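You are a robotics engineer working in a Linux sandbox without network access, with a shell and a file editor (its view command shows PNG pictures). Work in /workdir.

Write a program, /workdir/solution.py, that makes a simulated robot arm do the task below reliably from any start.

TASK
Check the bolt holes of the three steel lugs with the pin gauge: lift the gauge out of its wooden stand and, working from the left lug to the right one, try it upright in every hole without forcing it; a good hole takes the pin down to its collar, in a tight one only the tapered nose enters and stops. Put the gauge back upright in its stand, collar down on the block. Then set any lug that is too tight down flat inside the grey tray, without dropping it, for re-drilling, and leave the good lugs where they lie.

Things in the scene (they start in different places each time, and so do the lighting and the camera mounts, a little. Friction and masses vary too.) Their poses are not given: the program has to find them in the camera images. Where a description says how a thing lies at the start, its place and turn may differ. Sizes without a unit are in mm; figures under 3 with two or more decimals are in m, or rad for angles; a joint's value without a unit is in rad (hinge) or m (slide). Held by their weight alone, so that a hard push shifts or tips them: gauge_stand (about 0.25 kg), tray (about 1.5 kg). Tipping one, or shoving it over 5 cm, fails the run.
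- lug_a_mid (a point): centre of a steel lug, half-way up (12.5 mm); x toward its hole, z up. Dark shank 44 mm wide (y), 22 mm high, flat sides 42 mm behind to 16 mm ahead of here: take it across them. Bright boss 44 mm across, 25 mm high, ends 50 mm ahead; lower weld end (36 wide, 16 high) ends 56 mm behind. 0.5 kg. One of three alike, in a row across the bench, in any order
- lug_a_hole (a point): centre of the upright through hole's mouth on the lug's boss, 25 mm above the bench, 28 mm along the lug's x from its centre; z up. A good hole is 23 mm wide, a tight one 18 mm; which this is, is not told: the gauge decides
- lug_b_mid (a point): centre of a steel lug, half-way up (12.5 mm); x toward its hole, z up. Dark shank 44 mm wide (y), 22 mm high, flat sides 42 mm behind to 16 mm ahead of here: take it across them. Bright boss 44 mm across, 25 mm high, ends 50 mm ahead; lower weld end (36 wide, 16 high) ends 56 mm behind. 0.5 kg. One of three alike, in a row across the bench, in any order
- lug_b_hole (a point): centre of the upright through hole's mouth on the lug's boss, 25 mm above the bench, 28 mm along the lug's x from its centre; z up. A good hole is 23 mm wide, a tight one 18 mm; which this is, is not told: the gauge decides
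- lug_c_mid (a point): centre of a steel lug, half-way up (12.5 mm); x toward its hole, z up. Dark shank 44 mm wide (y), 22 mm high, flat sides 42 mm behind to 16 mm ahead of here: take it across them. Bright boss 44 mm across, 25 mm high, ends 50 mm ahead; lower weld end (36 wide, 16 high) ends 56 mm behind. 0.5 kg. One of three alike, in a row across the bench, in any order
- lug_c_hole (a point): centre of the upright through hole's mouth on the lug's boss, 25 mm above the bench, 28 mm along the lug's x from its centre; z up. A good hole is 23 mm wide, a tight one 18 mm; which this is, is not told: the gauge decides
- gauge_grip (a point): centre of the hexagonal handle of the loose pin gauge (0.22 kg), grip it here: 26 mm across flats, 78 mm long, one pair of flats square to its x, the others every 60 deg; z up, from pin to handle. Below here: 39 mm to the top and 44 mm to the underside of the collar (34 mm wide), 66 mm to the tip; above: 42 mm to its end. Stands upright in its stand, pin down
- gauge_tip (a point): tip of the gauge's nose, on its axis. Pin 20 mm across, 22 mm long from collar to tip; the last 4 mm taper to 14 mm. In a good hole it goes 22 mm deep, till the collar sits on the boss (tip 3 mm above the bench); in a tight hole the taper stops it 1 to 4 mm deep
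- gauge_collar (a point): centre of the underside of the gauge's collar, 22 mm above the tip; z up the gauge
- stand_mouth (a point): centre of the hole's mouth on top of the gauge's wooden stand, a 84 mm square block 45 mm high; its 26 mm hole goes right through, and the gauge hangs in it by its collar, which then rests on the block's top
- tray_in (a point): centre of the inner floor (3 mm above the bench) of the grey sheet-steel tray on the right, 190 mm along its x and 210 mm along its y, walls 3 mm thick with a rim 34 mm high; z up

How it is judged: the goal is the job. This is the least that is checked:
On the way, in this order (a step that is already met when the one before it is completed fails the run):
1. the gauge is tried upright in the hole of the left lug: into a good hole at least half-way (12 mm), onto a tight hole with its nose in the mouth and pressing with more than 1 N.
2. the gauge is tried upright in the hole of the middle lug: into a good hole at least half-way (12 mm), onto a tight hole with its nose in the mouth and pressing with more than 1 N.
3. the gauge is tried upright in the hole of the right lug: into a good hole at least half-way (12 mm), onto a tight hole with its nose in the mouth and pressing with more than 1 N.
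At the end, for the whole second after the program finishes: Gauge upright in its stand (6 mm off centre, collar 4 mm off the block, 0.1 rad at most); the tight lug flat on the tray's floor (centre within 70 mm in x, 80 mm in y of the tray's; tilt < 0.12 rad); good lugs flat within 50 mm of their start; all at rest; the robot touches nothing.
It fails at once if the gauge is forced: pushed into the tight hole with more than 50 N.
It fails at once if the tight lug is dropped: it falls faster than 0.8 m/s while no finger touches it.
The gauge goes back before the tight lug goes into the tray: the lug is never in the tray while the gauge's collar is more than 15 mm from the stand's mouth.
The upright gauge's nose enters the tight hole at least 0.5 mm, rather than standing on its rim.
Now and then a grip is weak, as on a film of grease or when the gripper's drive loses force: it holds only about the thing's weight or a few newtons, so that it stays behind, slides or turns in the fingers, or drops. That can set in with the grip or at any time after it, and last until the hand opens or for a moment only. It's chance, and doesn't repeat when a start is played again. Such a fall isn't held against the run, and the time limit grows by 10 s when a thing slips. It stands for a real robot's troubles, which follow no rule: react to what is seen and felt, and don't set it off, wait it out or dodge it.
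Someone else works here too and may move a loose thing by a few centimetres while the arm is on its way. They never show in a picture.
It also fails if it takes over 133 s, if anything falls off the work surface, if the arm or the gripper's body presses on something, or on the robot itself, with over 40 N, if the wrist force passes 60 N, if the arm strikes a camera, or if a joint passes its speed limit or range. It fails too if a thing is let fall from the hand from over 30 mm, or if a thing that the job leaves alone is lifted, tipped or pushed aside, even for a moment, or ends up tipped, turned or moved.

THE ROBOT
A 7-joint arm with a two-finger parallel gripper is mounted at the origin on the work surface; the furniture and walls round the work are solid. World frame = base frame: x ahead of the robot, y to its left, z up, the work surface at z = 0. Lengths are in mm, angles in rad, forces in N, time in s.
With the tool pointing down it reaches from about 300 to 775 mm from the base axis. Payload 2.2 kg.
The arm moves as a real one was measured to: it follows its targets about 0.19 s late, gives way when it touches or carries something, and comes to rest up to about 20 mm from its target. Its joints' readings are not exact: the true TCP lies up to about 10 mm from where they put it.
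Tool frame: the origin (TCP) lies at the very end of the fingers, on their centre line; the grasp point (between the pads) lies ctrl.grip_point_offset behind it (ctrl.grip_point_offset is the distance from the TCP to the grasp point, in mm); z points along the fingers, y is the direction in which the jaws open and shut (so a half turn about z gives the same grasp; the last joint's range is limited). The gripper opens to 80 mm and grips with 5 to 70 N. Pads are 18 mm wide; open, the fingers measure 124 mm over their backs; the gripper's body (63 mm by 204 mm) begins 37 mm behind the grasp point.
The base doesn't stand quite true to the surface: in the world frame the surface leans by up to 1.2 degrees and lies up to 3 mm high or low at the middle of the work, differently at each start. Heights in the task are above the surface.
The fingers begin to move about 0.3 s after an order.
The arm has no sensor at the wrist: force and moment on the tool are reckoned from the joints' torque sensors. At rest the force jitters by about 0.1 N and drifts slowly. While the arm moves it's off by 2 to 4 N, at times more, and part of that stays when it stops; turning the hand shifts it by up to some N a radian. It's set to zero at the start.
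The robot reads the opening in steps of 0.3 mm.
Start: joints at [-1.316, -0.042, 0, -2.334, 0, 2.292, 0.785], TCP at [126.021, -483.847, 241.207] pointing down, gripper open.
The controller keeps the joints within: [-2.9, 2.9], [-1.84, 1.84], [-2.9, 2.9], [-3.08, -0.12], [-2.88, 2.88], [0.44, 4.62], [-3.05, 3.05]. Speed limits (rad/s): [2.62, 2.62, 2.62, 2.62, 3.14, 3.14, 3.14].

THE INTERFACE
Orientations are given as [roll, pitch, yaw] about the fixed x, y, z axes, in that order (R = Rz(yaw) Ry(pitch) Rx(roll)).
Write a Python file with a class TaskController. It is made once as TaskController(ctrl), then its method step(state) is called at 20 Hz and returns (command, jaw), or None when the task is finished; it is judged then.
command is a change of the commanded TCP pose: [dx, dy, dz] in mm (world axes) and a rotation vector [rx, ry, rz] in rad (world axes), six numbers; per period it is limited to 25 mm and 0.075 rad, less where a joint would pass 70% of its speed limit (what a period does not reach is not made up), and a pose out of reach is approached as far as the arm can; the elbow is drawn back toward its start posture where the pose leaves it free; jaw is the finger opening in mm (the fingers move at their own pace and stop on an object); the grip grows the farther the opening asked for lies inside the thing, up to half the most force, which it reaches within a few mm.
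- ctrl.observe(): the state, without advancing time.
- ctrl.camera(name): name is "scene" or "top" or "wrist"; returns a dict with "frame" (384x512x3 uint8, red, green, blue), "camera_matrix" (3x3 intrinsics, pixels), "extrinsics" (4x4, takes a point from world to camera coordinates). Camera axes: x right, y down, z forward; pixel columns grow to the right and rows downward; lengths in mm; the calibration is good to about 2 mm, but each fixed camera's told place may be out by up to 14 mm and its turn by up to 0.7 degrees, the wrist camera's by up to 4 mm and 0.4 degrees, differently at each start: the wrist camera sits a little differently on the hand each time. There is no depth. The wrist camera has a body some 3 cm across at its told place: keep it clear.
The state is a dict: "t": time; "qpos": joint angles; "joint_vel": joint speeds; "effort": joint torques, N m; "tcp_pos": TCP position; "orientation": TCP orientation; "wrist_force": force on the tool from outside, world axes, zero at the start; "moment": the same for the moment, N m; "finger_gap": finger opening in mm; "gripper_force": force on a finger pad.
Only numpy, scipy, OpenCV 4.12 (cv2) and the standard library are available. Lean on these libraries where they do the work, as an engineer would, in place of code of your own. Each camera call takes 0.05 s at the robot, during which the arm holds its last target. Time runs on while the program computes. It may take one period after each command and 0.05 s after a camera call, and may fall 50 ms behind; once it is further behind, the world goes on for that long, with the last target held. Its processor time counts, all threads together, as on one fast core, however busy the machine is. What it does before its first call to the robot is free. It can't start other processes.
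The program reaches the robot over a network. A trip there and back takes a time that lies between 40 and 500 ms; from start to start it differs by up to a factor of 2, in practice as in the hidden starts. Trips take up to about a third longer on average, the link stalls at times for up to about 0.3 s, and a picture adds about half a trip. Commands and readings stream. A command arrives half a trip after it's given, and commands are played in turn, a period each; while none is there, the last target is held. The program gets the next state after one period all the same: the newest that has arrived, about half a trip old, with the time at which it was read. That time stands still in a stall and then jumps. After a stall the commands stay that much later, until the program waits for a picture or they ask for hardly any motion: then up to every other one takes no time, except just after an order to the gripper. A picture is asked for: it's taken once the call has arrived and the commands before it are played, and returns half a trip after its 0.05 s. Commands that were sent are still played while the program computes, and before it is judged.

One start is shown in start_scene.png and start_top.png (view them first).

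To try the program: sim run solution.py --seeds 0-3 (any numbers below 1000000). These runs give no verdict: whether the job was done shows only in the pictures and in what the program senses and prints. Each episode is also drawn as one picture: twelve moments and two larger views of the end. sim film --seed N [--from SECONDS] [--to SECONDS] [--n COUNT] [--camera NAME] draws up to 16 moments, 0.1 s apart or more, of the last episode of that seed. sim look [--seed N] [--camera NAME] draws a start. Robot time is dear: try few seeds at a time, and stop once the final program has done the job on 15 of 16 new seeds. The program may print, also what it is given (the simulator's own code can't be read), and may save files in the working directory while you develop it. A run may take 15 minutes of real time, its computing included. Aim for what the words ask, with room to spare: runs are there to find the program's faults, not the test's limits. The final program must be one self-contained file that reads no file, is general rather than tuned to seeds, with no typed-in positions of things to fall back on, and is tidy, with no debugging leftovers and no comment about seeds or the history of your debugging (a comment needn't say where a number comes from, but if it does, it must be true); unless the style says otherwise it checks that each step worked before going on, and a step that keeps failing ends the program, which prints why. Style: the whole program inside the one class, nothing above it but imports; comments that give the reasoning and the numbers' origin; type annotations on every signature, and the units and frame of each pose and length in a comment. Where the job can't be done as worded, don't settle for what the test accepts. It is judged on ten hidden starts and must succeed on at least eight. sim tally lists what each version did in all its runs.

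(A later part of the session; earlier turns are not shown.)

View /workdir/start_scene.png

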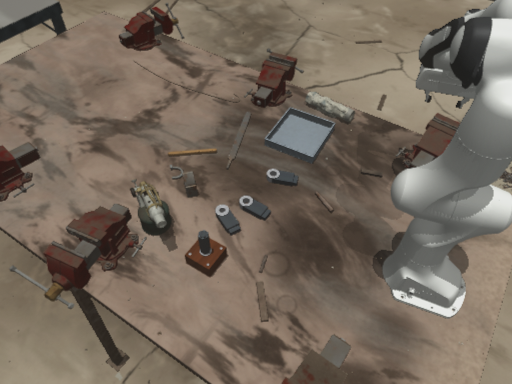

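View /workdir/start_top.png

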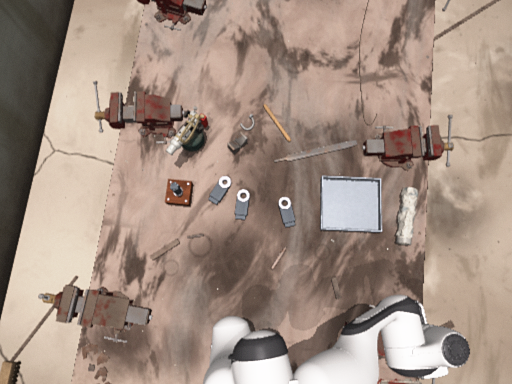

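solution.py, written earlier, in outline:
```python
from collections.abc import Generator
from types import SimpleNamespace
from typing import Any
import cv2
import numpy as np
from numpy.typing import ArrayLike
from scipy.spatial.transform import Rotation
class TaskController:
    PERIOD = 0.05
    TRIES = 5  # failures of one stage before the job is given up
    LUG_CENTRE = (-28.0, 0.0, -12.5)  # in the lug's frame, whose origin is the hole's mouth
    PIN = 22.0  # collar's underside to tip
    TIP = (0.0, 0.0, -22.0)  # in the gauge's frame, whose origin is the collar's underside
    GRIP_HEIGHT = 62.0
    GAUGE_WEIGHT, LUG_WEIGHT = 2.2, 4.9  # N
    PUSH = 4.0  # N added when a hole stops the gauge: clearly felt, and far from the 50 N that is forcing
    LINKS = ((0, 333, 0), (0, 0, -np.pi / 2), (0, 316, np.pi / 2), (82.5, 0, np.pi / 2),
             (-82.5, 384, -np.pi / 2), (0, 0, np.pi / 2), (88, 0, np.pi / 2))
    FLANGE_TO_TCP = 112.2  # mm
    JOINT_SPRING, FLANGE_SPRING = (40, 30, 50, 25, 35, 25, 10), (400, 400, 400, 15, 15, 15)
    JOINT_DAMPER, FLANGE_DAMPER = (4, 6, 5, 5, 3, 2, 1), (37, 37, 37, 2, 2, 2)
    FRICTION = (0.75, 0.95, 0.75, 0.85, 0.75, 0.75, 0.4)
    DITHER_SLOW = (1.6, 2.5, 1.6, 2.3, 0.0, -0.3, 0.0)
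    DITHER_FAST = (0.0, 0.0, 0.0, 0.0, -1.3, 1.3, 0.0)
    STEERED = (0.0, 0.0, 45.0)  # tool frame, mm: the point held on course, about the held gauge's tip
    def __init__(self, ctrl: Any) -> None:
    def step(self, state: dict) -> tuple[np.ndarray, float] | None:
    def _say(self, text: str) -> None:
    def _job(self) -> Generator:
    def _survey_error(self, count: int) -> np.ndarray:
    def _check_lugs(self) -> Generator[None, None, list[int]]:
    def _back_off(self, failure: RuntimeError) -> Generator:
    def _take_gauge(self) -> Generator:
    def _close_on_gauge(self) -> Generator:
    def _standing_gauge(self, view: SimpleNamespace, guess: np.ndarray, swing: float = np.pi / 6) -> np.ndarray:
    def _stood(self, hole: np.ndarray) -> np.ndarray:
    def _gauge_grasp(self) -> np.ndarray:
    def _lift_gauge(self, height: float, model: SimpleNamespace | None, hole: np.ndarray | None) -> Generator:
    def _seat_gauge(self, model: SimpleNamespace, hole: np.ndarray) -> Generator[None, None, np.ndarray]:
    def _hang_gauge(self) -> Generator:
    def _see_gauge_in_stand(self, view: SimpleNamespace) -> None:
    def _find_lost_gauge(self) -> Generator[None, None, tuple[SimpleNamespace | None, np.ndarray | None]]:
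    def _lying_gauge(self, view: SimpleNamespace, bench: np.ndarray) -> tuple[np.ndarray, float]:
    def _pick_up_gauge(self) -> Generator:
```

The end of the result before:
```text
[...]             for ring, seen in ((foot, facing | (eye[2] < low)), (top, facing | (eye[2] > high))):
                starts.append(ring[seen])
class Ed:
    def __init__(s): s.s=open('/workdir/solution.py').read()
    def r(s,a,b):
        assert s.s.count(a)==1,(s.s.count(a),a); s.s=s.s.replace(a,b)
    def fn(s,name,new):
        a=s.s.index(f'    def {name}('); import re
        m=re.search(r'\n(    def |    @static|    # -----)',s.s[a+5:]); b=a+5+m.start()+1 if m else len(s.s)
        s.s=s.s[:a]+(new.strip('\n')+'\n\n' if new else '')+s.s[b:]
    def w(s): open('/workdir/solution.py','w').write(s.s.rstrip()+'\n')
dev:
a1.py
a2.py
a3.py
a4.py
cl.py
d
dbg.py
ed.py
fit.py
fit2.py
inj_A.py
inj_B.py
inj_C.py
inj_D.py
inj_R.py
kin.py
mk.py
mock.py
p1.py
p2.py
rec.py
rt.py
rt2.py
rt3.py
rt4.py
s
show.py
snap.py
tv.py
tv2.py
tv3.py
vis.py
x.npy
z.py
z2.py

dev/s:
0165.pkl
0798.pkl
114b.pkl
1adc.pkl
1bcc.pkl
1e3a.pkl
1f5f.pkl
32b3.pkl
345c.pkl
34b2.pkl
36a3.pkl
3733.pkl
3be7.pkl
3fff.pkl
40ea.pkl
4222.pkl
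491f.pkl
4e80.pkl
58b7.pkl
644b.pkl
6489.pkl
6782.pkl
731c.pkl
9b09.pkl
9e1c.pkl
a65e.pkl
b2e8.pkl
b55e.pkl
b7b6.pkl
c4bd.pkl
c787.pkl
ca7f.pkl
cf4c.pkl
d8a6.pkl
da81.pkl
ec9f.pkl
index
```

```bash
cd /workdir && cat dev/show.py | head -60; cat dev/mock.py; cat > dev/sv.py <<'E'
import sys,pickle,time,numpy as np,cv2
sys.path.insert(0,'/workdir')
from solution import TaskController as T
v=T.__new__(T); v._build_models()
idx=sorted((int(l.split()[0]),l.split()[1]) for l in open('/workdir/dev/s/index'))
def draw(img,view,model,pose,col):
    p,_=v._edges(view,model,pose)
    for q in v._pixels(view,v._apply(pose,p)): cv2.circle(img,(int(round(q[0]*2+.5)),int(round(q[1]*2+.5))),1,col,-1)
if __name__=='__main__':
  for s,h in idx:
    top,scene=pickle.load(open(f'/workdir/dev/s/{h}.pkl','rb'))
    view=v._view(top);t=time.process_time()
    lugs,stand,tray=v._survey(view)
    print(s,'%.2f'%(time.process_time()-t),stand[:2,3].round(),[ (*v._apply(l,v.LUG_CENTRE)[:2].round(),round(v._yaw(l),2)) for l in lugs].__repr__().replace('np.float64',''),tray[:2,3].round())
E
python3 dev/sv.py
```

```text
from kin import *
import pickle,sys
sys.path.insert(0,'..');from solution import TaskController as TC
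v=TC.__new__(TC);v._build_models()
def draw(im,view,model,pose,s=1,c=(0,255,0)):
    p,_=v._edges(view,model,pose)
    for u in v._pixels(view,v._apply(pose,p)):
        if abs(u).max()<2000: cv2.circle(im,tuple(np.round(((u+.5)*s-.5)*16).astype(int).tolist()),10,c,-1,cv2.LINE_AA,4)
if __name__=='__main__':
    D=pickle.load(open(f'd/r_{sys.argv[1]}.pkl','rb'));out=[];a,b=(float(sys.argv[2]),float(sys.argv[3])) if len(sys.argv)>2 else (0,999)
    for i,(cam,c,st,held) in enumerate(D['P']):
        if i==0 or not a<=st['t']<=b: continue
        w=v._view(c);im=c['frame'][...,::-1].copy()
        for j,k,g,p,m,tool in {f[1]:f for f in sorted([f for f in D['F'] if f[0]==i],key=lambda f:f[4])}.values():
            if j==i:
                draw(im,w,getattr(v,k+'_model'),p,1,(0,255,0) if k!='gauge' else (0,255,255))
                h=np.linalg.inv(tool)@p if tool is not None else p
                print(i,'%.1f'%st['t'],k,'%.2f'%m,p[:3,3],p[:2,2],'%.3f'%v._yaw(p),*(('tip in tool',v._apply(h,v.TIP),h[:2,2]) if k=='gauge' else ()))
        cv2.putText(im,'%d %.1f'%(i,st['t']),(5,18),0,.6,(255,255,0),2);out.append(cv2.resize(im,(400,300),interpolation=cv2.INTER_AREA))
    out+=[out[0]*0]*(-len(out)%5)
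    cv2.imwrite('../m2.png',np.vstack([np.hstack(out[i:i+5]) for i in range(0,len(out),5)]))
    L=[l for l in D['L'] if a<=l[0]['t']<=b];t=np.array([l[0]['t'] for l in L]);g=lambda k:np.array([l[0][k] for l in L])
    plot([('miss',t,np.clip([l[3] for l in L],-8,8)),('trim',t,[l[2][:3] for l in L]),('z',t,np.clip(np.c_[g('tcp_pos')[:,2],[l[1][2,3] for l in L]],0,200)),('F',t,g('wrist_force')),('gap',t,np.c_[g('finger_gap'),g('gripper_force'),[l[4]*10 for l in L]])],'../m.png',1900)
from fit import *
from multiprocessing import Pool
X=np.load('x.npy');E=np.exp(X);dt=.00625
class Arm:
    def __init__(s,seed,q,load=2.2):
        r=s.r=np.random.default_rng(seed);s.q=q.copy();s.qt=q.copy();s.qa=q.copy();s.v=np.zeros(7);s.f=np.zeros(7);s.t=0
        s.fr=E[18:25]*r.uniform(.75,1.3)*r.uniform(.8,1.25,7);s.b=r.normal(0,.25,7)*[1,1,1,1,1,1,.3];s.m=r.normal(1,1.2)+load;s.rtt=r.uniform(.18,.45)
        T,_=fk(q);s.p=T[:3,3];s.R=Rot.from_matrix(T[:3,:3]);s.H=[q.copy()];s.n=int(round((s.rtt+.03)/.05));s.queue=[None]*s.n
    def phys(s,c):
        if c is not None:
            s.p=s.p+c[:3];s.R=Rot.from_rotvec(c[3:])*s.R;s.qt=ikstep(s.qt,s.p,s.R,.0373)
        J=fk(s.q,107)[1];A=J[:3].T@J[:3];C=J[3:].T@J[3:]
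        K=np.diag(E[:7])+E[7]*A+E[8]*C;D=np.diag(E[9:16])+E[16]*A+E[17]*C
        W=np.linalg.inv(mass(s.q)+np.diag([E[25]]*4+[E[26]]*3)+dt*D)*dt
        for k in range(8):
            qf=s.qa+(s.qt-s.qa)*(k+1)/8
            s.v=s.v+W@(K@(qf-s.q)-D@s.v+s.b-s.m*J[2]+s.f)
            for it in range(2):
                for j in range(7):
                    fn=min(max(s.f[j]-s.v[j]/W[j,j],-s.fr[j]),s.fr[j]);s.v+=W[:,j]*(fn-s.f[j]);s.f[j]=fn
            s.q=s.q+s.v*dt
        s.qa=s.qt.copy();s.t+=.05;s.H.append(s.q.copy())
    def step(s,c):
        s.queue.append(c);s.phys(s.queue.pop(0))
    def pic(s):
        for i in range(int((1.5*s.rtt+.08)/.05)): s.step(None)
class C:
    def __init__(s,arm,P):
        s.a=arm;s.P=P;s.w=np.array([0,0,50.]);s.R=arm.R;s.p=arm.p+s.R.apply(s.w);s.sp=arm.p.copy();s.sR=arm.R;s.trim=np.zeros(6);s.k=0;s.amp=0;s.dith=0
        s.hist=[(-1,np.zeros(6),s.p.copy(),0)];s.model=np.zeros(6);s.vel=np.zeros(6);s.delay=arm.rtt*arm.r.uniform(.85,1.15)+.1;s.log=[];s.learn=np.ones(6);s.errs=[]
    def meas(s):
        T,_=fk(s.a.q);return T[:3,3]+T[:3,:3]@s.w,Rot.from_matrix(T[:3,:3])
    def step(s,vel=np.zeros(6)):
        P=s.P;t=s.a.t;p,R=s.meas();q=s.a.q
        old=[h for h in s.hist if h[0]<=t-s.delay][-1]
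        s.model+=(old[1]-s.model)*.05/P['tau']
        e=np.r_[p-old[2],(R*s.R.inv()).as_rotvec()]
        busy=max([h[3] for h in s.hist if t-s.delay-P['quiet']<=h[0]<=t-s.delay+.15]+[0])
        if busy<30 and s.amp>.9:
            g=s.learn*[1,1,1,P['rot'],P['rot'],0]
            if busy>1: g=g*[1,1,0,1,1,0]
            s.trim+=g*(s.model-e-s.trim)*.05/P['flt']
        s.log.append((t,*(p-s.p),*e[3:],p[2]));s.errs=s.errs[-3:]+[p-s.p];s.e=np.mean(s.errs,0)
        s.p=s.p+vel[:3]*.05
        Jf=fk(q,107)[1];J=fk(q,219.2+50)[1];A=Jf[:3].T@Jf[:3];Cc=Jf[3:].T@Jf[3:]
        K=np.diag([40,30,50,25,35,25,10])+400*A+15*Cc;D=np.diag([4,6,5,5,3,2,1])+37*A+2*Cc
        qd=np.linalg.pinv(J)@(vel*[.001,.001,.001,1,1,1]);fr=np.array([.75,.95,.75,.85,.75,.75,.4])
        s.amp=min(1,s.amp+.5) if s.dith else max(0,s.amp-.34);s.k+=1
        tau=P['lead']*D@qd+P['ff']*fr*np.tanh(qd/P['v0'])+s.amp*(np.array(P['d'])*P['wave'][s.k%len(P['wave'])]+np.array(P['d2'])*(-1)**s.k)+2.2*J[2]
        o=J@np.linalg.solve(K,tau)*[1000,1000,1000,1,1,1]+s.trim
        R=Rot.from_rotvec(o[3:])*s.R;p=s.p+o[:3]-R.apply(s.w)
        c=np.r_[p-s.sp,(R*s.sR.inv()).as_rotvec()];c*=min(1,24.5/(np.linalg.norm(c[:3])+1e-9),.074/(np.linalg.norm(c[3:])+1e-9))
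        s.sp=s.sp+c[:3];s.sR=Rot.from_rotvec(c[3:])*s.sR
        s.hist=s.hist[-40:]+[(t,s.trim.copy(),s.p.copy(),np.linalg.norm(vel[:3]))];s.a.step(c)
    def move(s,d,v):
        d=np.array(d,float);L=np.linalg.norm(d);n=int(max(1.5*L/v,np.sqrt(6*L/700),.2)*20);u=np.linspace(0,1,n+1);u=np.diff(u*u*(3-2*u))
        for k in u:s.step(np.r_[d*k*20,0,0,0])
    def wait(s,t):
        for i in range(int(t*20)):s.step()
    def pic(s):
        s.dith=0
        while s.amp>0:s.step()
        s.a.pic()
    def settle(s,tol):
        t=s.a.t;s.wait(s.delay);n=0
        while s.a.t-t<5 and n<3:
            s.step();n=n+1 if np.linalg.norm(s.e[:2])<tol and abs(s.e[2])<1.5 else 0
        return s.a.t-t
def trial(a):
    seed,P=a;r=np.random.default_rng(seed+99);q=np.array([0.4,.2,0,-2.3,0,2.5,-2.])
    p=np.array([r.uniform(430,580),250,120])
    for i in range(30):q=ikstep(q,p,Rot.from_euler('xyz',[np.pi,0,np.pi]),.5)
    A=Arm(seed,q);c=C(A,P);out=[]
    for i in range(3):
        c.move([r.uniform(-40,40),-r.uniform(70,180),0],250);c.dith=1;c.wait(.5);c.pic();c.dith=1
        c.move([r.normal(0,4),r.normal(0,4),-12],60);ts=c.settle(.6);z=c.p[2];n=len(c.log)
        for k in range(40):c.step(np.array([0,0,-P['v']*min(1,(k+1)/3),0,0,0]))
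        L=np.array(c.log[n:]);m=(L[:,-1]<z-2)&(L[:,-1]>z-6);e=np.linalg.norm(L[m,1:3],axis=1).max() if m.any() else 9
        out.append((ts,e,np.abs(L[-1,4:6]).max()));c.dith=0;c.move([0,0,z+12-c.p[2]],100)
    return out,np.array(c.log)
B=dict(tau=.35,quiet=.3,flt=.3,rot=0,lead=1,ff=1,v0=.035,d=[1.6,2.2,1.6,2.0,0,0,0],d2=[0,0,0,0,-1.3,1.3,0],wave=[1,0,-1,0],v=8)
def ev(**k):
    P={**B,**k}
    with Pool(4) as p:R=p.map(trial,[(i,P) for i in range(20)])
    o=np.array([r[0] for r in R]);print(k,'settle',o[:,:,0].mean(0),o[:,:,0].max(),'err mean/90/max',np.array([o[:,:,1].mean(),np.percentile(o[:,:,1],90),o[:,:,1].max()]),'tilt %.3f'%o[:,:,2].max(),flush=True);return R

if __name__=='__main__':
    import sys
    for i,k in enumerate(eval(sys.argv[1])):
        R=ev(**k)
        if i==0: plot([('e',L[:,0],np.clip(L[:,1:4],-5,5)) for _,L in R[:5]],'../m.png')
11 0.39 [430. 350.] [((719.0), (240.0), -2.44), ((404.0), (99.0), -0.34), ((438.0), (8.0), 0.06)] [ 504. -347.]
12 0.37 [485. 290.] [((407.0), (139.0), 0.26), ((520.0), (-9.0), -0.64), ((559.0), (-151.0), -0.24)] [ 511. -295.]
13 0.38 [505. 335.] [((573.0), (210.0), 0.46), ((450.0), (-4.0), -0.54), ((598.0), (-42.0), 0.16)] [ 517. -347.]
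14 0.37 [420. 290.] [((554.0), (190.0), -0.14), ((556.0), (76.0), 0.36), ((498.0), (-77.0), -0.04)] [ 531. -293.]
15 0.39 [515. 355.] [((520.0), (155.0), -0.34), ((473.0), (58.0), 0.46), ((510.0), (-106.0), -0.14)] [ 570. -282.]
16 0.36 [435. 345.] [((504.0), (84.0), 0.36), ((454.0), (-45.0), -0.04), ((414.0), (-173.0), -0.04)] [ 490. -348.]
17 0.31 [470. 385.] [((486.0), (118.0), -0.14), ((451.0), (35.0), 0.26), ((514.0), (-82.0), -0.14)] [ 469. -288.]
18 0.37 [465. 305.] [((502.0), (195.0), -0.04), ((522.0), (14.0), 0.16), ((508.0), (-93.0), -0.34)] [ 464. -288.]
19 0.35 [465. 375.] [((526.0), (146.0), 0.16), ((480.0), (43.0), -0.34), ((477.0), (-138.0), -0.44)] [ 522. -322.]
20 0.28 [430. 250.] [((462.0), (94.0), 0.16), ((422.0), (-16.0), 0.06), ((526.0), (-184.0), 0.06)] [ 480. -367.]
21 0.28 [485. 360.] [((572.0), (147.0), -0.34), ((457.0), (66.0), 0.46), ((598.0), (-94.0), -0.14)] [ 498. -279.]
22 0.29 [400. 355.] [((492.0), (200.0), 0.36), ((506.0), (88.0), 0.06), ((430.0), (-154.0), 0.16)] [ 456. -320.]
23 0.32 [500. 255.] [((544.0), (139.0), -0.34), ((497.0), (2.0), -0.44), ((470.0), (-117.0), -0.04)] [ 502. -314.]
24 0.33 [450. 350.] [((495.0), (187.0), 0.26), ((529.0), (78.0), -0.44), ((470.0), (-48.0), 0.06)] [ 496. -277.]
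25 0.31 [435. 310.] [((412.0), (104.0), 0.36), ((426.0), (-6.0), 0.16), ((471.0), (-105.0), 0.26)] [ 424. -290.]
26 0.32 [465. 290.] [((526.0), (172.0), 0.06), ((508.0), (80.0), 0.36), ((506.0), (-96.0), -0.54)] [ 523. -298.]
27 0.33 [465. 360.] [((554.0), (202.0), 0.16), ((559.0), (1.0), -0.24), ((486.0), (-65.0), -0.04)] [ 529. -308.]
28 0.35 [375. 410.] [((529.0), (154.0), 0.46), ((490.0), (52.0), 0.06), ((530.0), (-57.0), -0.04)] [ 495. -285.]
29 0.27 [525. 290.] [((434.0), (158.0), 0.16), ((482.0), (14.0), -0.14), ((466.0), (-161.0), -0.04)] [ 416. -337.]
30 0.39 [485. 355.] [((495.0), (121.0), -0.24), ((522.0), (0.0), 0.06), ((450.0), (-129.0), -0.04)] [ 520. -293.]
31 0.43 [405. 370.] [((490.0), (143.0), 0.56), ((580.0), (43.0), -0.34), ((538.0), (-152.0), 0.06)] [ 495. -308.]
32 0.47 [495. 390.] [((502.0), (187.0), -0.04), ((558.0), (34.0), 0.16), ((511.0), (-63.0), -0.24)] [ 416. -330.]
33 0.46 [480. 330.] [((534.0), (163.0), -0.04), ((482.0), (-22.0), -0.14), ((478.0), (-126.0), -0.14)] [ 467. -303.]
34 0.38 [425. 295.] [((426.0), (158.0), 0.16), ((438.0), (-38.0), 0.16), ((502.0), (-157.0), -0.04)] [ 431. -370.]
35 0.40 [435. 340.] [((470.0), (118.0), 0.16), ((454.0), (10.0), 0.16), ((482.0), (-126.0), 0.16)] [ 469. -339.]
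36 0.38 [480. 260.] [((443.0), (131.0), 0.26), ((440.0), (40.0), 0.36), ((455.0), (-89.0), 0.26)] [ 506. -312.]
37 0.39 [475. 300.] [((513.0), (174.0), 0.46), ((439.0), (73.0), -0.24), ((465.0), (-90.0), 0.46)] [ 498. -306.]
38 0.44 [510. 305.] [((459.0), (131.0), 0.26), ((507.0), (-35.0), -0.24), ((504.0), (-137.0), -0.34)] [ 479. -301.]
39 0.35 [470. 320.] [((464.0), (179.0), -0.34), ((494.0), (-2.0), -0.14), ((479.0), (-141.0), 0.26)] [ 498. -349.]
40 0.46 [405. 255.] [((446.0), (102.0), -0.14), ((458.0), (23.0), -0.04), ((506.0), (-100.0), 0.06)] [ 482. -341.]
41 0.37 [425. 370.] [((566.0), (183.0), -0.04), ((502.0), (63.0), 0.56), ((442.0), (-69.0), 0.56)] [ 442. -282.]
42 0.31 [510. 345.] [((534.0), (371.0), 0.76), ((555.0), (143.0), 0.26), ((482.0), (44.0), 0.06)] [ 434. -373.]
43 0.34 [460. 270.] [((479.0), (145.0), -0.24), ((534.0), (-8.0), 0.06), ((439.0), (-177.0), 0.26)] [ 532. -325.]
44 0.37 [580. 290.] [((479.0), (197.0), -0.24), ((505.0), (42.0), 0.46), ((482.0), (-133.0), -0.04)] [ 512. -319.]
45 0.36 [510. 245.] [((555.0), (127.0), 0.26), ((530.0), (27.0), -0.04), ((471.0), (-137.0), 0.26)] [ 555. -349.]
46 0.29 [425. 370.] [((514.0), (122.0), 0.16), ((574.0), (-40.0), 0.06), ((482.0), (-124.0), 0.06)] [ 517. -308.]
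```

```bash
cd /workdir && cat > dev/sv2.py <<'E'
from sv import *
out=[]
for s,h in idx:
    if s not in map(int,sys.argv[1:]): continue
    top,scene=pickle.load(open(f'/workdir/dev/s/{h}.pkl','rb'))
    row=[]
    view=v._view(top)
    try: lugs,stand,tray=v._survey(view) if v._survey.__code__.co_argcount==2 else v._survey(view,v._view(scene))
    except RuntimeError as e: print(e); lugs=[];stand=tray=np.eye(4)
    for sh in (top,scene):
        im=cv2.resize(sh['frame'][...,::-1],None,fx=2,fy=2,interpolation=cv2.INTER_CUBIC);w=v._view(sh)
        for l in lugs: draw(im,w,v.lug_model,l,(0,255,0))
        draw(im,w,v.stand_model,stand,(255,0,0));draw(im,w,v.tray_model,tray,(0,0,255))
        cv2.putText(im,str(s),(5,30),0,1,(0,255,255),2);row.append(im)
    out.append(np.hstack(row))
cv2.imwrite('/workdir/m.png',np.vstack(out))
E
cd dev && python3 sv2.py 11 42 13
```

View /workdir/m.png

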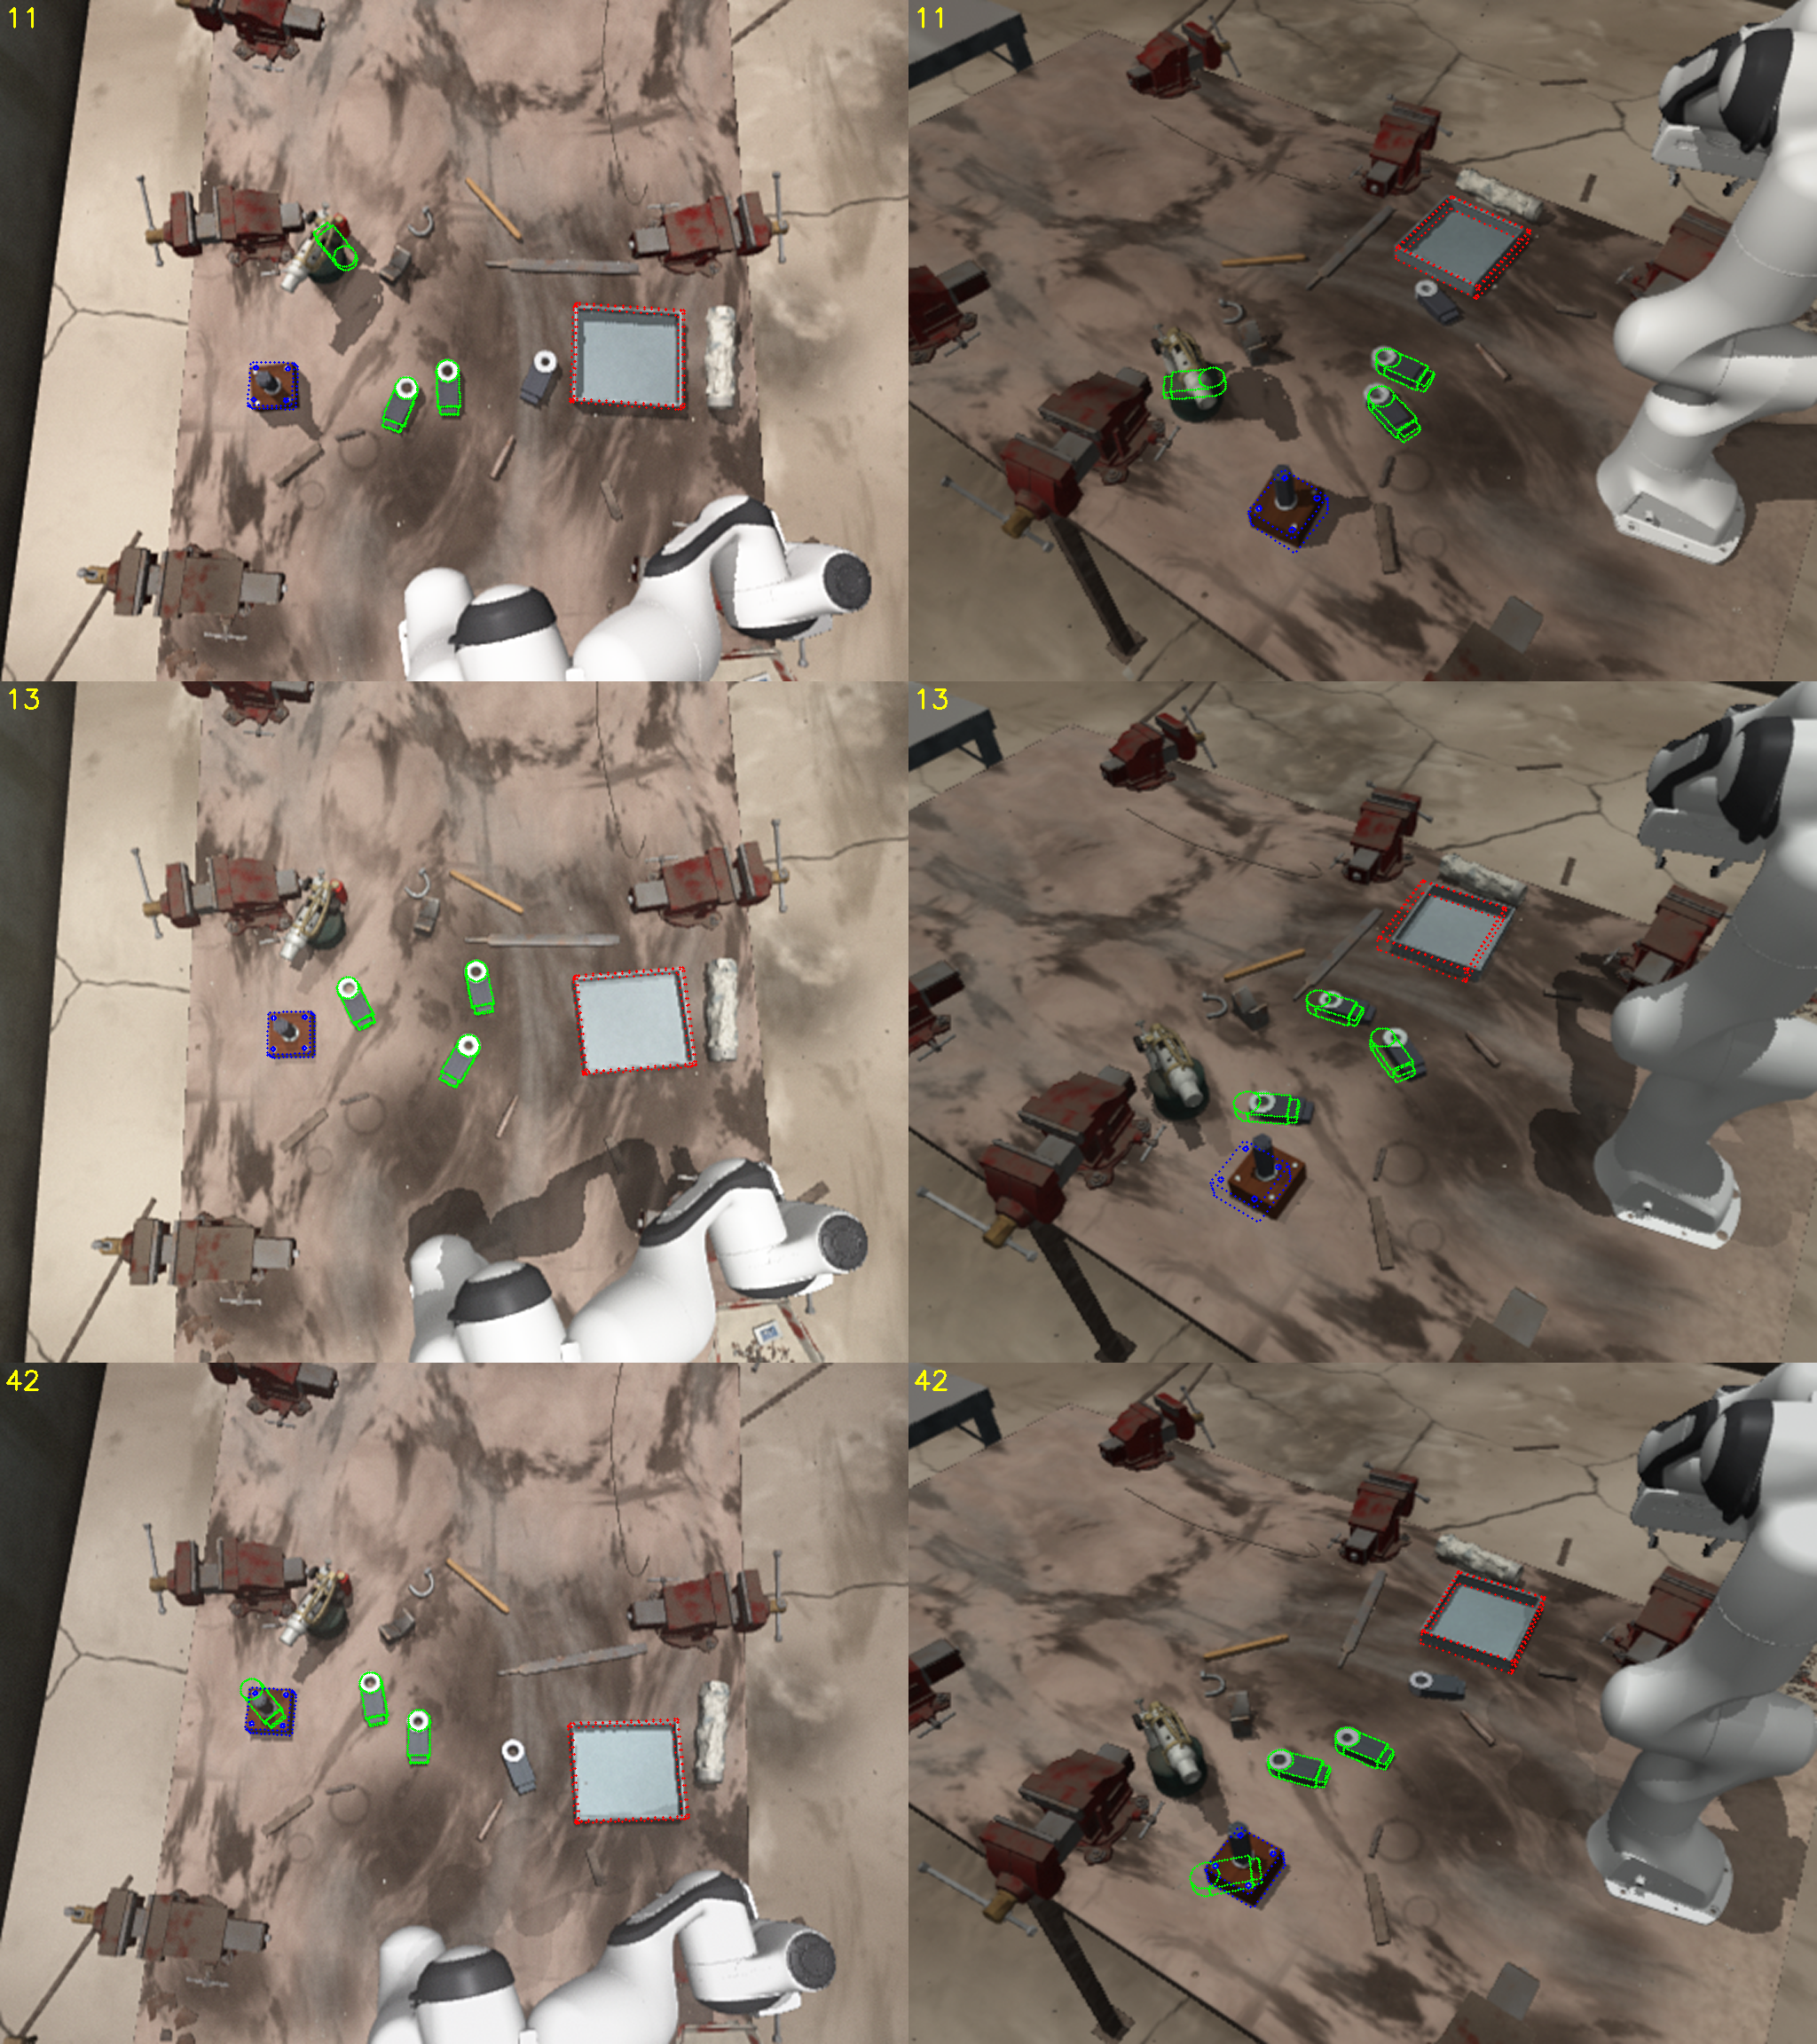

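```bash
cd /workdir/dev && cat > sv3.py <<'E'
from sv import *
self=v
R=[]
for s,h in idx:
    top,scene=pickle.load(open(f'/workdir/dev/s/{h}.pkl','rb'))
    view=v._view(top);side=v._view(scene)
    _,stand,tray=v._survey(view)
    red, green, blue = (np.ascontiguousarray(view.logs[..., i]) for i in range(3))
    warmth = red - blue
    def places(cell, z):
        spots = self._grid(np.arange(250, 775, cell), np.arange(-650, 650, cell), [z])
        radius = np.linalg.norm(spots[:, :2], axis=1)
        return spots[(radius > 300) & (radius < 775)]
    def read(image, outline, spots, yaw=0.0):
        points = self._apply(self._pose((0, 0, 0), (0, 0, yaw)), np.c_[outline, np.zeros(len(outline))])
        return self._shifted(view, image, points, spots)
    spots = places(4.0, 25.0)
    spots = spots[np.linalg.norm(spots - stand[:3, 3], axis=1) > 60]
    ring = read(blue, self._circle(16, 12), spots)
    rings = (np.sort(ring - read(blue, self._circle(28, 12), spots), axis=1)[:, :8].mean(1)
             + 0.5 * np.minimum(ring.mean(1) - read(blue, np.zeros((1, 2)), spots)[:, 0], 0.4))
    shank, beside = self._grid((-32, -47, -62), (-12, 0, 12)), self._grid((-32, -47, -62), (-33, 33))
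    rows=[]
    for _ in range(8):
        spot, score = spots[[rings.argmax()]], rings.max()
        rings[np.linalg.norm(spots - spot, axis=1) < 40] = -np.inf
        yaws = np.arange(-np.pi, np.pi, 0.1)
        shanks = [read(warmth, beside, spot, yaw).mean() - read(warmth, shank, spot, yaw).mean() for yaw in yaws]
        pose=self._pose(spot[0], (0, 0, yaws[np.argmax(shanks)]))
        t=time.process_time()
        p,m=self._locate(view,self.lug_model,pose,3,0.2,True)
        t=time.process_time()-t
        p2,m2=self._locate(side,self.lug_model,p,30,0.,True)
        rows.append((score,max(shanks),m,m2,*spot[0,:2],t))
    R.append(rows);rows=np.array(rows)
    print(s,' | '.join('%.2f %.2f %.2f %.2f'%tuple(r[:4]) for r in rows[:6]))
R=np.array(R);print(R[:,:3].min((0,1)).round(2),R[:,3:].max((0,1)).round(2))
E
python3 sv3.py
```

```text
11 1.02 0.34 0.96 0.88 | 0.99 0.27 0.93 0.93 | 0.74 0.32 0.87 0.90 | 0.31 0.19 0.44 0.44 | 0.29 0.11 0.68 0.67 | 0.29 0.08 0.56 0.50
12 1.05 0.37 0.95 0.96 | 0.90 0.32 0.96 0.93 | 0.64 0.35 0.90 0.91 | 0.32 0.22 0.63 0.51 | 0.25 0.15 0.61 0.62 | 0.23 0.15 0.27 0.24
13 0.99 0.33 0.92 0.92 | 0.98 0.33 0.92 0.94 | 0.59 0.28 0.90 0.91 | 0.33 0.15 0.38 0.40 | 0.22 0.26 0.72 0.64 | 0.22 0.15 0.26 0.65
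14 1.06 0.32 0.92 0.94 | 0.77 0.31 0.97 0.91 | 0.57 0.28 0.94 0.86 | 0.29 0.13 0.56 0.48 | 0.27 0.16 0.38 0.54 | 0.27 0.03 0.47 0.52
15 0.86 0.27 0.92 0.92 | 0.77 0.30 0.95 0.95 | 0.65 0.27 0.93 0.91 | 0.29 0.14 0.75 0.66 | 0.23 0.13 0.61 0.68 | 0.23 0.15 0.43 0.34
16 1.11 0.33 0.89 0.96 | 0.92 0.27 0.87 0.94 | 0.82 0.30 0.92 0.93 | 0.33 0.10 0.63 0.55 | 0.29 0.17 0.34 0.50 | 0.23 0.17 0.31 0.68
17 1.12 0.32 0.94 0.94 | 1.01 0.33 0.98 0.94 | 0.88 0.30 0.94 0.92 | 0.34 0.12 0.65 0.31 | 0.24 0.15 0.43 0.35 | 0.24 0.16 0.26 0.21
18 1.00 0.35 0.91 0.93 | 0.96 0.31 0.98 0.96 | 0.65 0.31 0.91 0.92 | 0.32 0.18 0.68 0.49 | 0.21 0.15 0.60 0.51 | 0.20 0.04 0.67 0.44
19 1.00 0.30 0.98 0.96 | 0.94 0.29 0.97 0.92 | 0.68 0.27 0.91 0.91 | 0.21 0.16 0.31 0.59 | 0.20 0.16 0.23 0.66 | 0.20 0.16 0.44 0.46
20 0.97 0.22 0.80 0.88 | 0.94 0.28 0.86 0.84 | 0.78 0.28 0.95 0.87 | 0.39 0.20 0.63 0.51 | 0.20 0.14 0.49 0.40 | 0.20 0.05 0.64 0.61
21 0.81 0.30 0.95 0.86 | 0.72 0.32 0.98 0.81 | 0.64 0.28 0.93 0.87 | 0.29 0.17 0.25 0.26 | 0.26 0.17 0.18 0.18 | 0.24 0.14 0.33 0.28
22 0.86 0.34 0.89 0.95 | 0.78 0.34 0.89 0.90 | 0.59 0.33 0.91 0.92 | 0.31 0.20 0.61 0.56 | 0.26 0.07 0.55 0.52 | 0.25 0.19 0.30 0.61
23 1.17 0.35 0.93 0.93 | 1.03 0.31 0.88 0.93 | 0.90 0.34 0.91 0.91 | 0.23 0.09 0.56 0.65 | 0.22 0.16 0.44 0.57 | 0.21 0.08 0.59 0.58
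24 1.00 0.33 0.96 0.95 | 0.90 0.31 0.93 0.95 | 0.59 0.35 0.96 0.93 | 0.35 0.19 0.60 0.62 | 0.25 0.10 0.55 0.68 | 0.24 0.16 0.38 0.64
25 1.05 0.28 0.95 0.97 | 0.98 0.31 0.93 0.95 | 0.67 0.30 0.92 0.92 | 0.26 0.12 0.72 0.72 | 0.22 0.09 0.61 0.60 | 0.20 0.12 0.66 0.45
26 0.88 0.33 0.95 0.93 | 0.74 0.32 0.96 0.88 | 0.57 0.31 0.97 0.82 | 0.35 0.11 0.69 0.50 | 0.21 0.14 0.51 0.34 | 0.20 0.25 0.76 0.66
27 1.07 0.35 0.91 0.89 | 1.04 0.35 0.95 0.91 | 0.66 0.31 0.93 0.93 | 0.35 0.21 0.73 0.56 | 0.25 0.17 0.16 0.22 | 0.24 0.15 0.35 0.38
28 1.04 0.32 0.90 0.92 | 1.03 0.34 0.89 0.96 | 0.72 0.31 0.87 0.92 | 0.34 0.21 0.60 0.54 | 0.26 0.17 0.25 0.51 | 0.25 0.07 0.62 0.55
29 1.10 0.32 0.94 0.95 | 0.91 0.25 0.86 0.90 | 0.85 0.30 0.91 0.92 | 0.36 0.11 0.64 0.56 | 0.26 0.17 0.41 0.40 | 0.22 0.07 0.71 0.69
30 1.07 0.30 0.80 0.91 | 1.01 0.26 0.88 0.88 | 0.82 0.26 0.96 0.89 | 0.33 0.10 0.63 0.54 | 0.27 0.15 0.36 0.35 | 0.27 0.17 0.24 0.18
31 0.93 0.36 0.93 0.92 | 0.87 0.32 0.94 0.88 | 0.84 0.32 0.88 0.94 | 0.32 0.16 0.32 0.64 | 0.28 0.15 0.44 0.41 | 0.26 0.06 0.53 0.60
32 1.02 0.38 0.96 0.96 | 0.89 0.38 0.97 0.95 | 0.65 0.35 0.97 0.96 | 0.30 0.18 0.47 0.42 | 0.26 0.10 0.68 0.60 | 0.22 0.09 0.61 0.68
33 1.02 0.35 0.95 0.92 | 0.78 0.29 0.91 0.91 | 0.55 0.32 0.94 0.93 | 0.29 0.20 0.64 0.52 | 0.21 0.11 0.59 0.64 | 0.21 0.02 0.56 0.50
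34 0.99 0.29 0.97 0.95 | 0.90 0.25 0.94 0.96 | 0.81 0.25 0.95 0.92 | 0.32 0.13 0.57 0.43 | 0.26 0.16 0.35 0.35 | 0.24 0.16 0.23 0.27
35 0.87 0.28 0.95 0.91 | 0.85 0.31 0.92 0.96 | 0.80 0.27 0.93 0.90 | 0.24 0.16 0.28 0.34 | 0.24 0.12 0.62 0.55 | 0.22 0.16 0.43 0.41
36 1.10 0.32 0.94 0.96 | 0.84 0.32 0.96 0.92 | 0.81 0.29 0.90 0.95 | 0.27 0.14 0.68 0.56 | 0.27 0.16 0.41 0.32 | 0.26 0.16 0.33 0.30
37 1.07 0.33 0.97 0.93 | 0.83 0.35 0.93 0.92 | 0.60 0.34 0.99 0.93 | 0.31 0.22 0.62 0.60 | 0.22 0.04 0.62 0.49 | 0.22 0.11 0.67 0.63
38 1.07 0.34 0.97 0.91 | 0.92 0.30 0.94 0.94 | 0.77 0.30 0.97 0.91 | 0.27 0.11 0.61 0.59 | 0.21 0.10 0.62 0.50 | 0.20 0.19 0.54 0.60
39 1.01 0.33 0.88 0.92 | 0.89 0.30 0.91 0.91 | 0.82 0.29 0.94 0.92 | 0.27 0.03 0.58 0.52 | 0.26 0.18 0.52 0.52 | 0.24 0.19 0.41 0.34
40 1.04 0.33 0.98 0.95 | 0.95 0.31 0.90 0.96 | 0.85 0.29 0.95 0.92 | 0.29 0.18 0.55 0.60 | 0.26 0.16 0.34 0.37 | 0.23 0.17 0.31 0.25
41 1.11 0.31 0.88 0.90 | 0.81 0.26 0.95 0.94 | 0.66 0.27 0.99 0.92 | 0.31 0.12 0.55 0.54 | 0.23 0.09 0.60 0.67 | 0.16 0.14 0.28 0.34
42 0.88 0.30 0.91 0.97 | 0.78 0.32 0.93 0.89 | 0.62 0.31 0.94 0.91 | 0.27 0.13 0.65 0.71 | 0.26 0.16 0.37 0.59 | 0.21 0.10 0.58 0.49
43 0.94 0.38 0.96 0.93 | 0.91 0.31 0.90 0.95 | 0.77 0.32 0.92 0.92 | 0.34 0.24 0.56 0.50 | 0.24 0.13 0.57 0.64 | 0.22 0.07 0.65 0.60
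44 1.01 0.30 0.94 0.85 | 0.93 0.33 0.93 0.89 | 0.75 0.30 0.92 0.91 | 0.35 0.22 0.56 0.58 | 0.25 0.18 0.48 0.43 | 0.24 0.02 0.51 0.36
45 0.86 0.32 0.93 0.90 | 0.85 0.30 0.97 0.93 | 0.73 0.32 0.96 0.94 | 0.30 0.15 0.49 0.39 | 0.24 0.10 0.57 0.48 | 0.23 0.14 0.71 0.58
46 1.04 0.32 0.88 0.93 | 0.88 0.25 0.96 0.93 | 0.73 0.28 0.98 0.87 | 0.32 0.11 0.61 0.55 | 0.31 0.20 0.52 0.52 | 0.27 0.15 0.31 0.44
[ 5.50e-01  2.20e-01  8.00e-01  8.10e-01  4.30e+02 -1.82e+02  4.00e-02] [3.90e-01 5.80e-01 7.60e-01 7.20e-01 7.70e+02 3.98e+02 9.00e-02]
```

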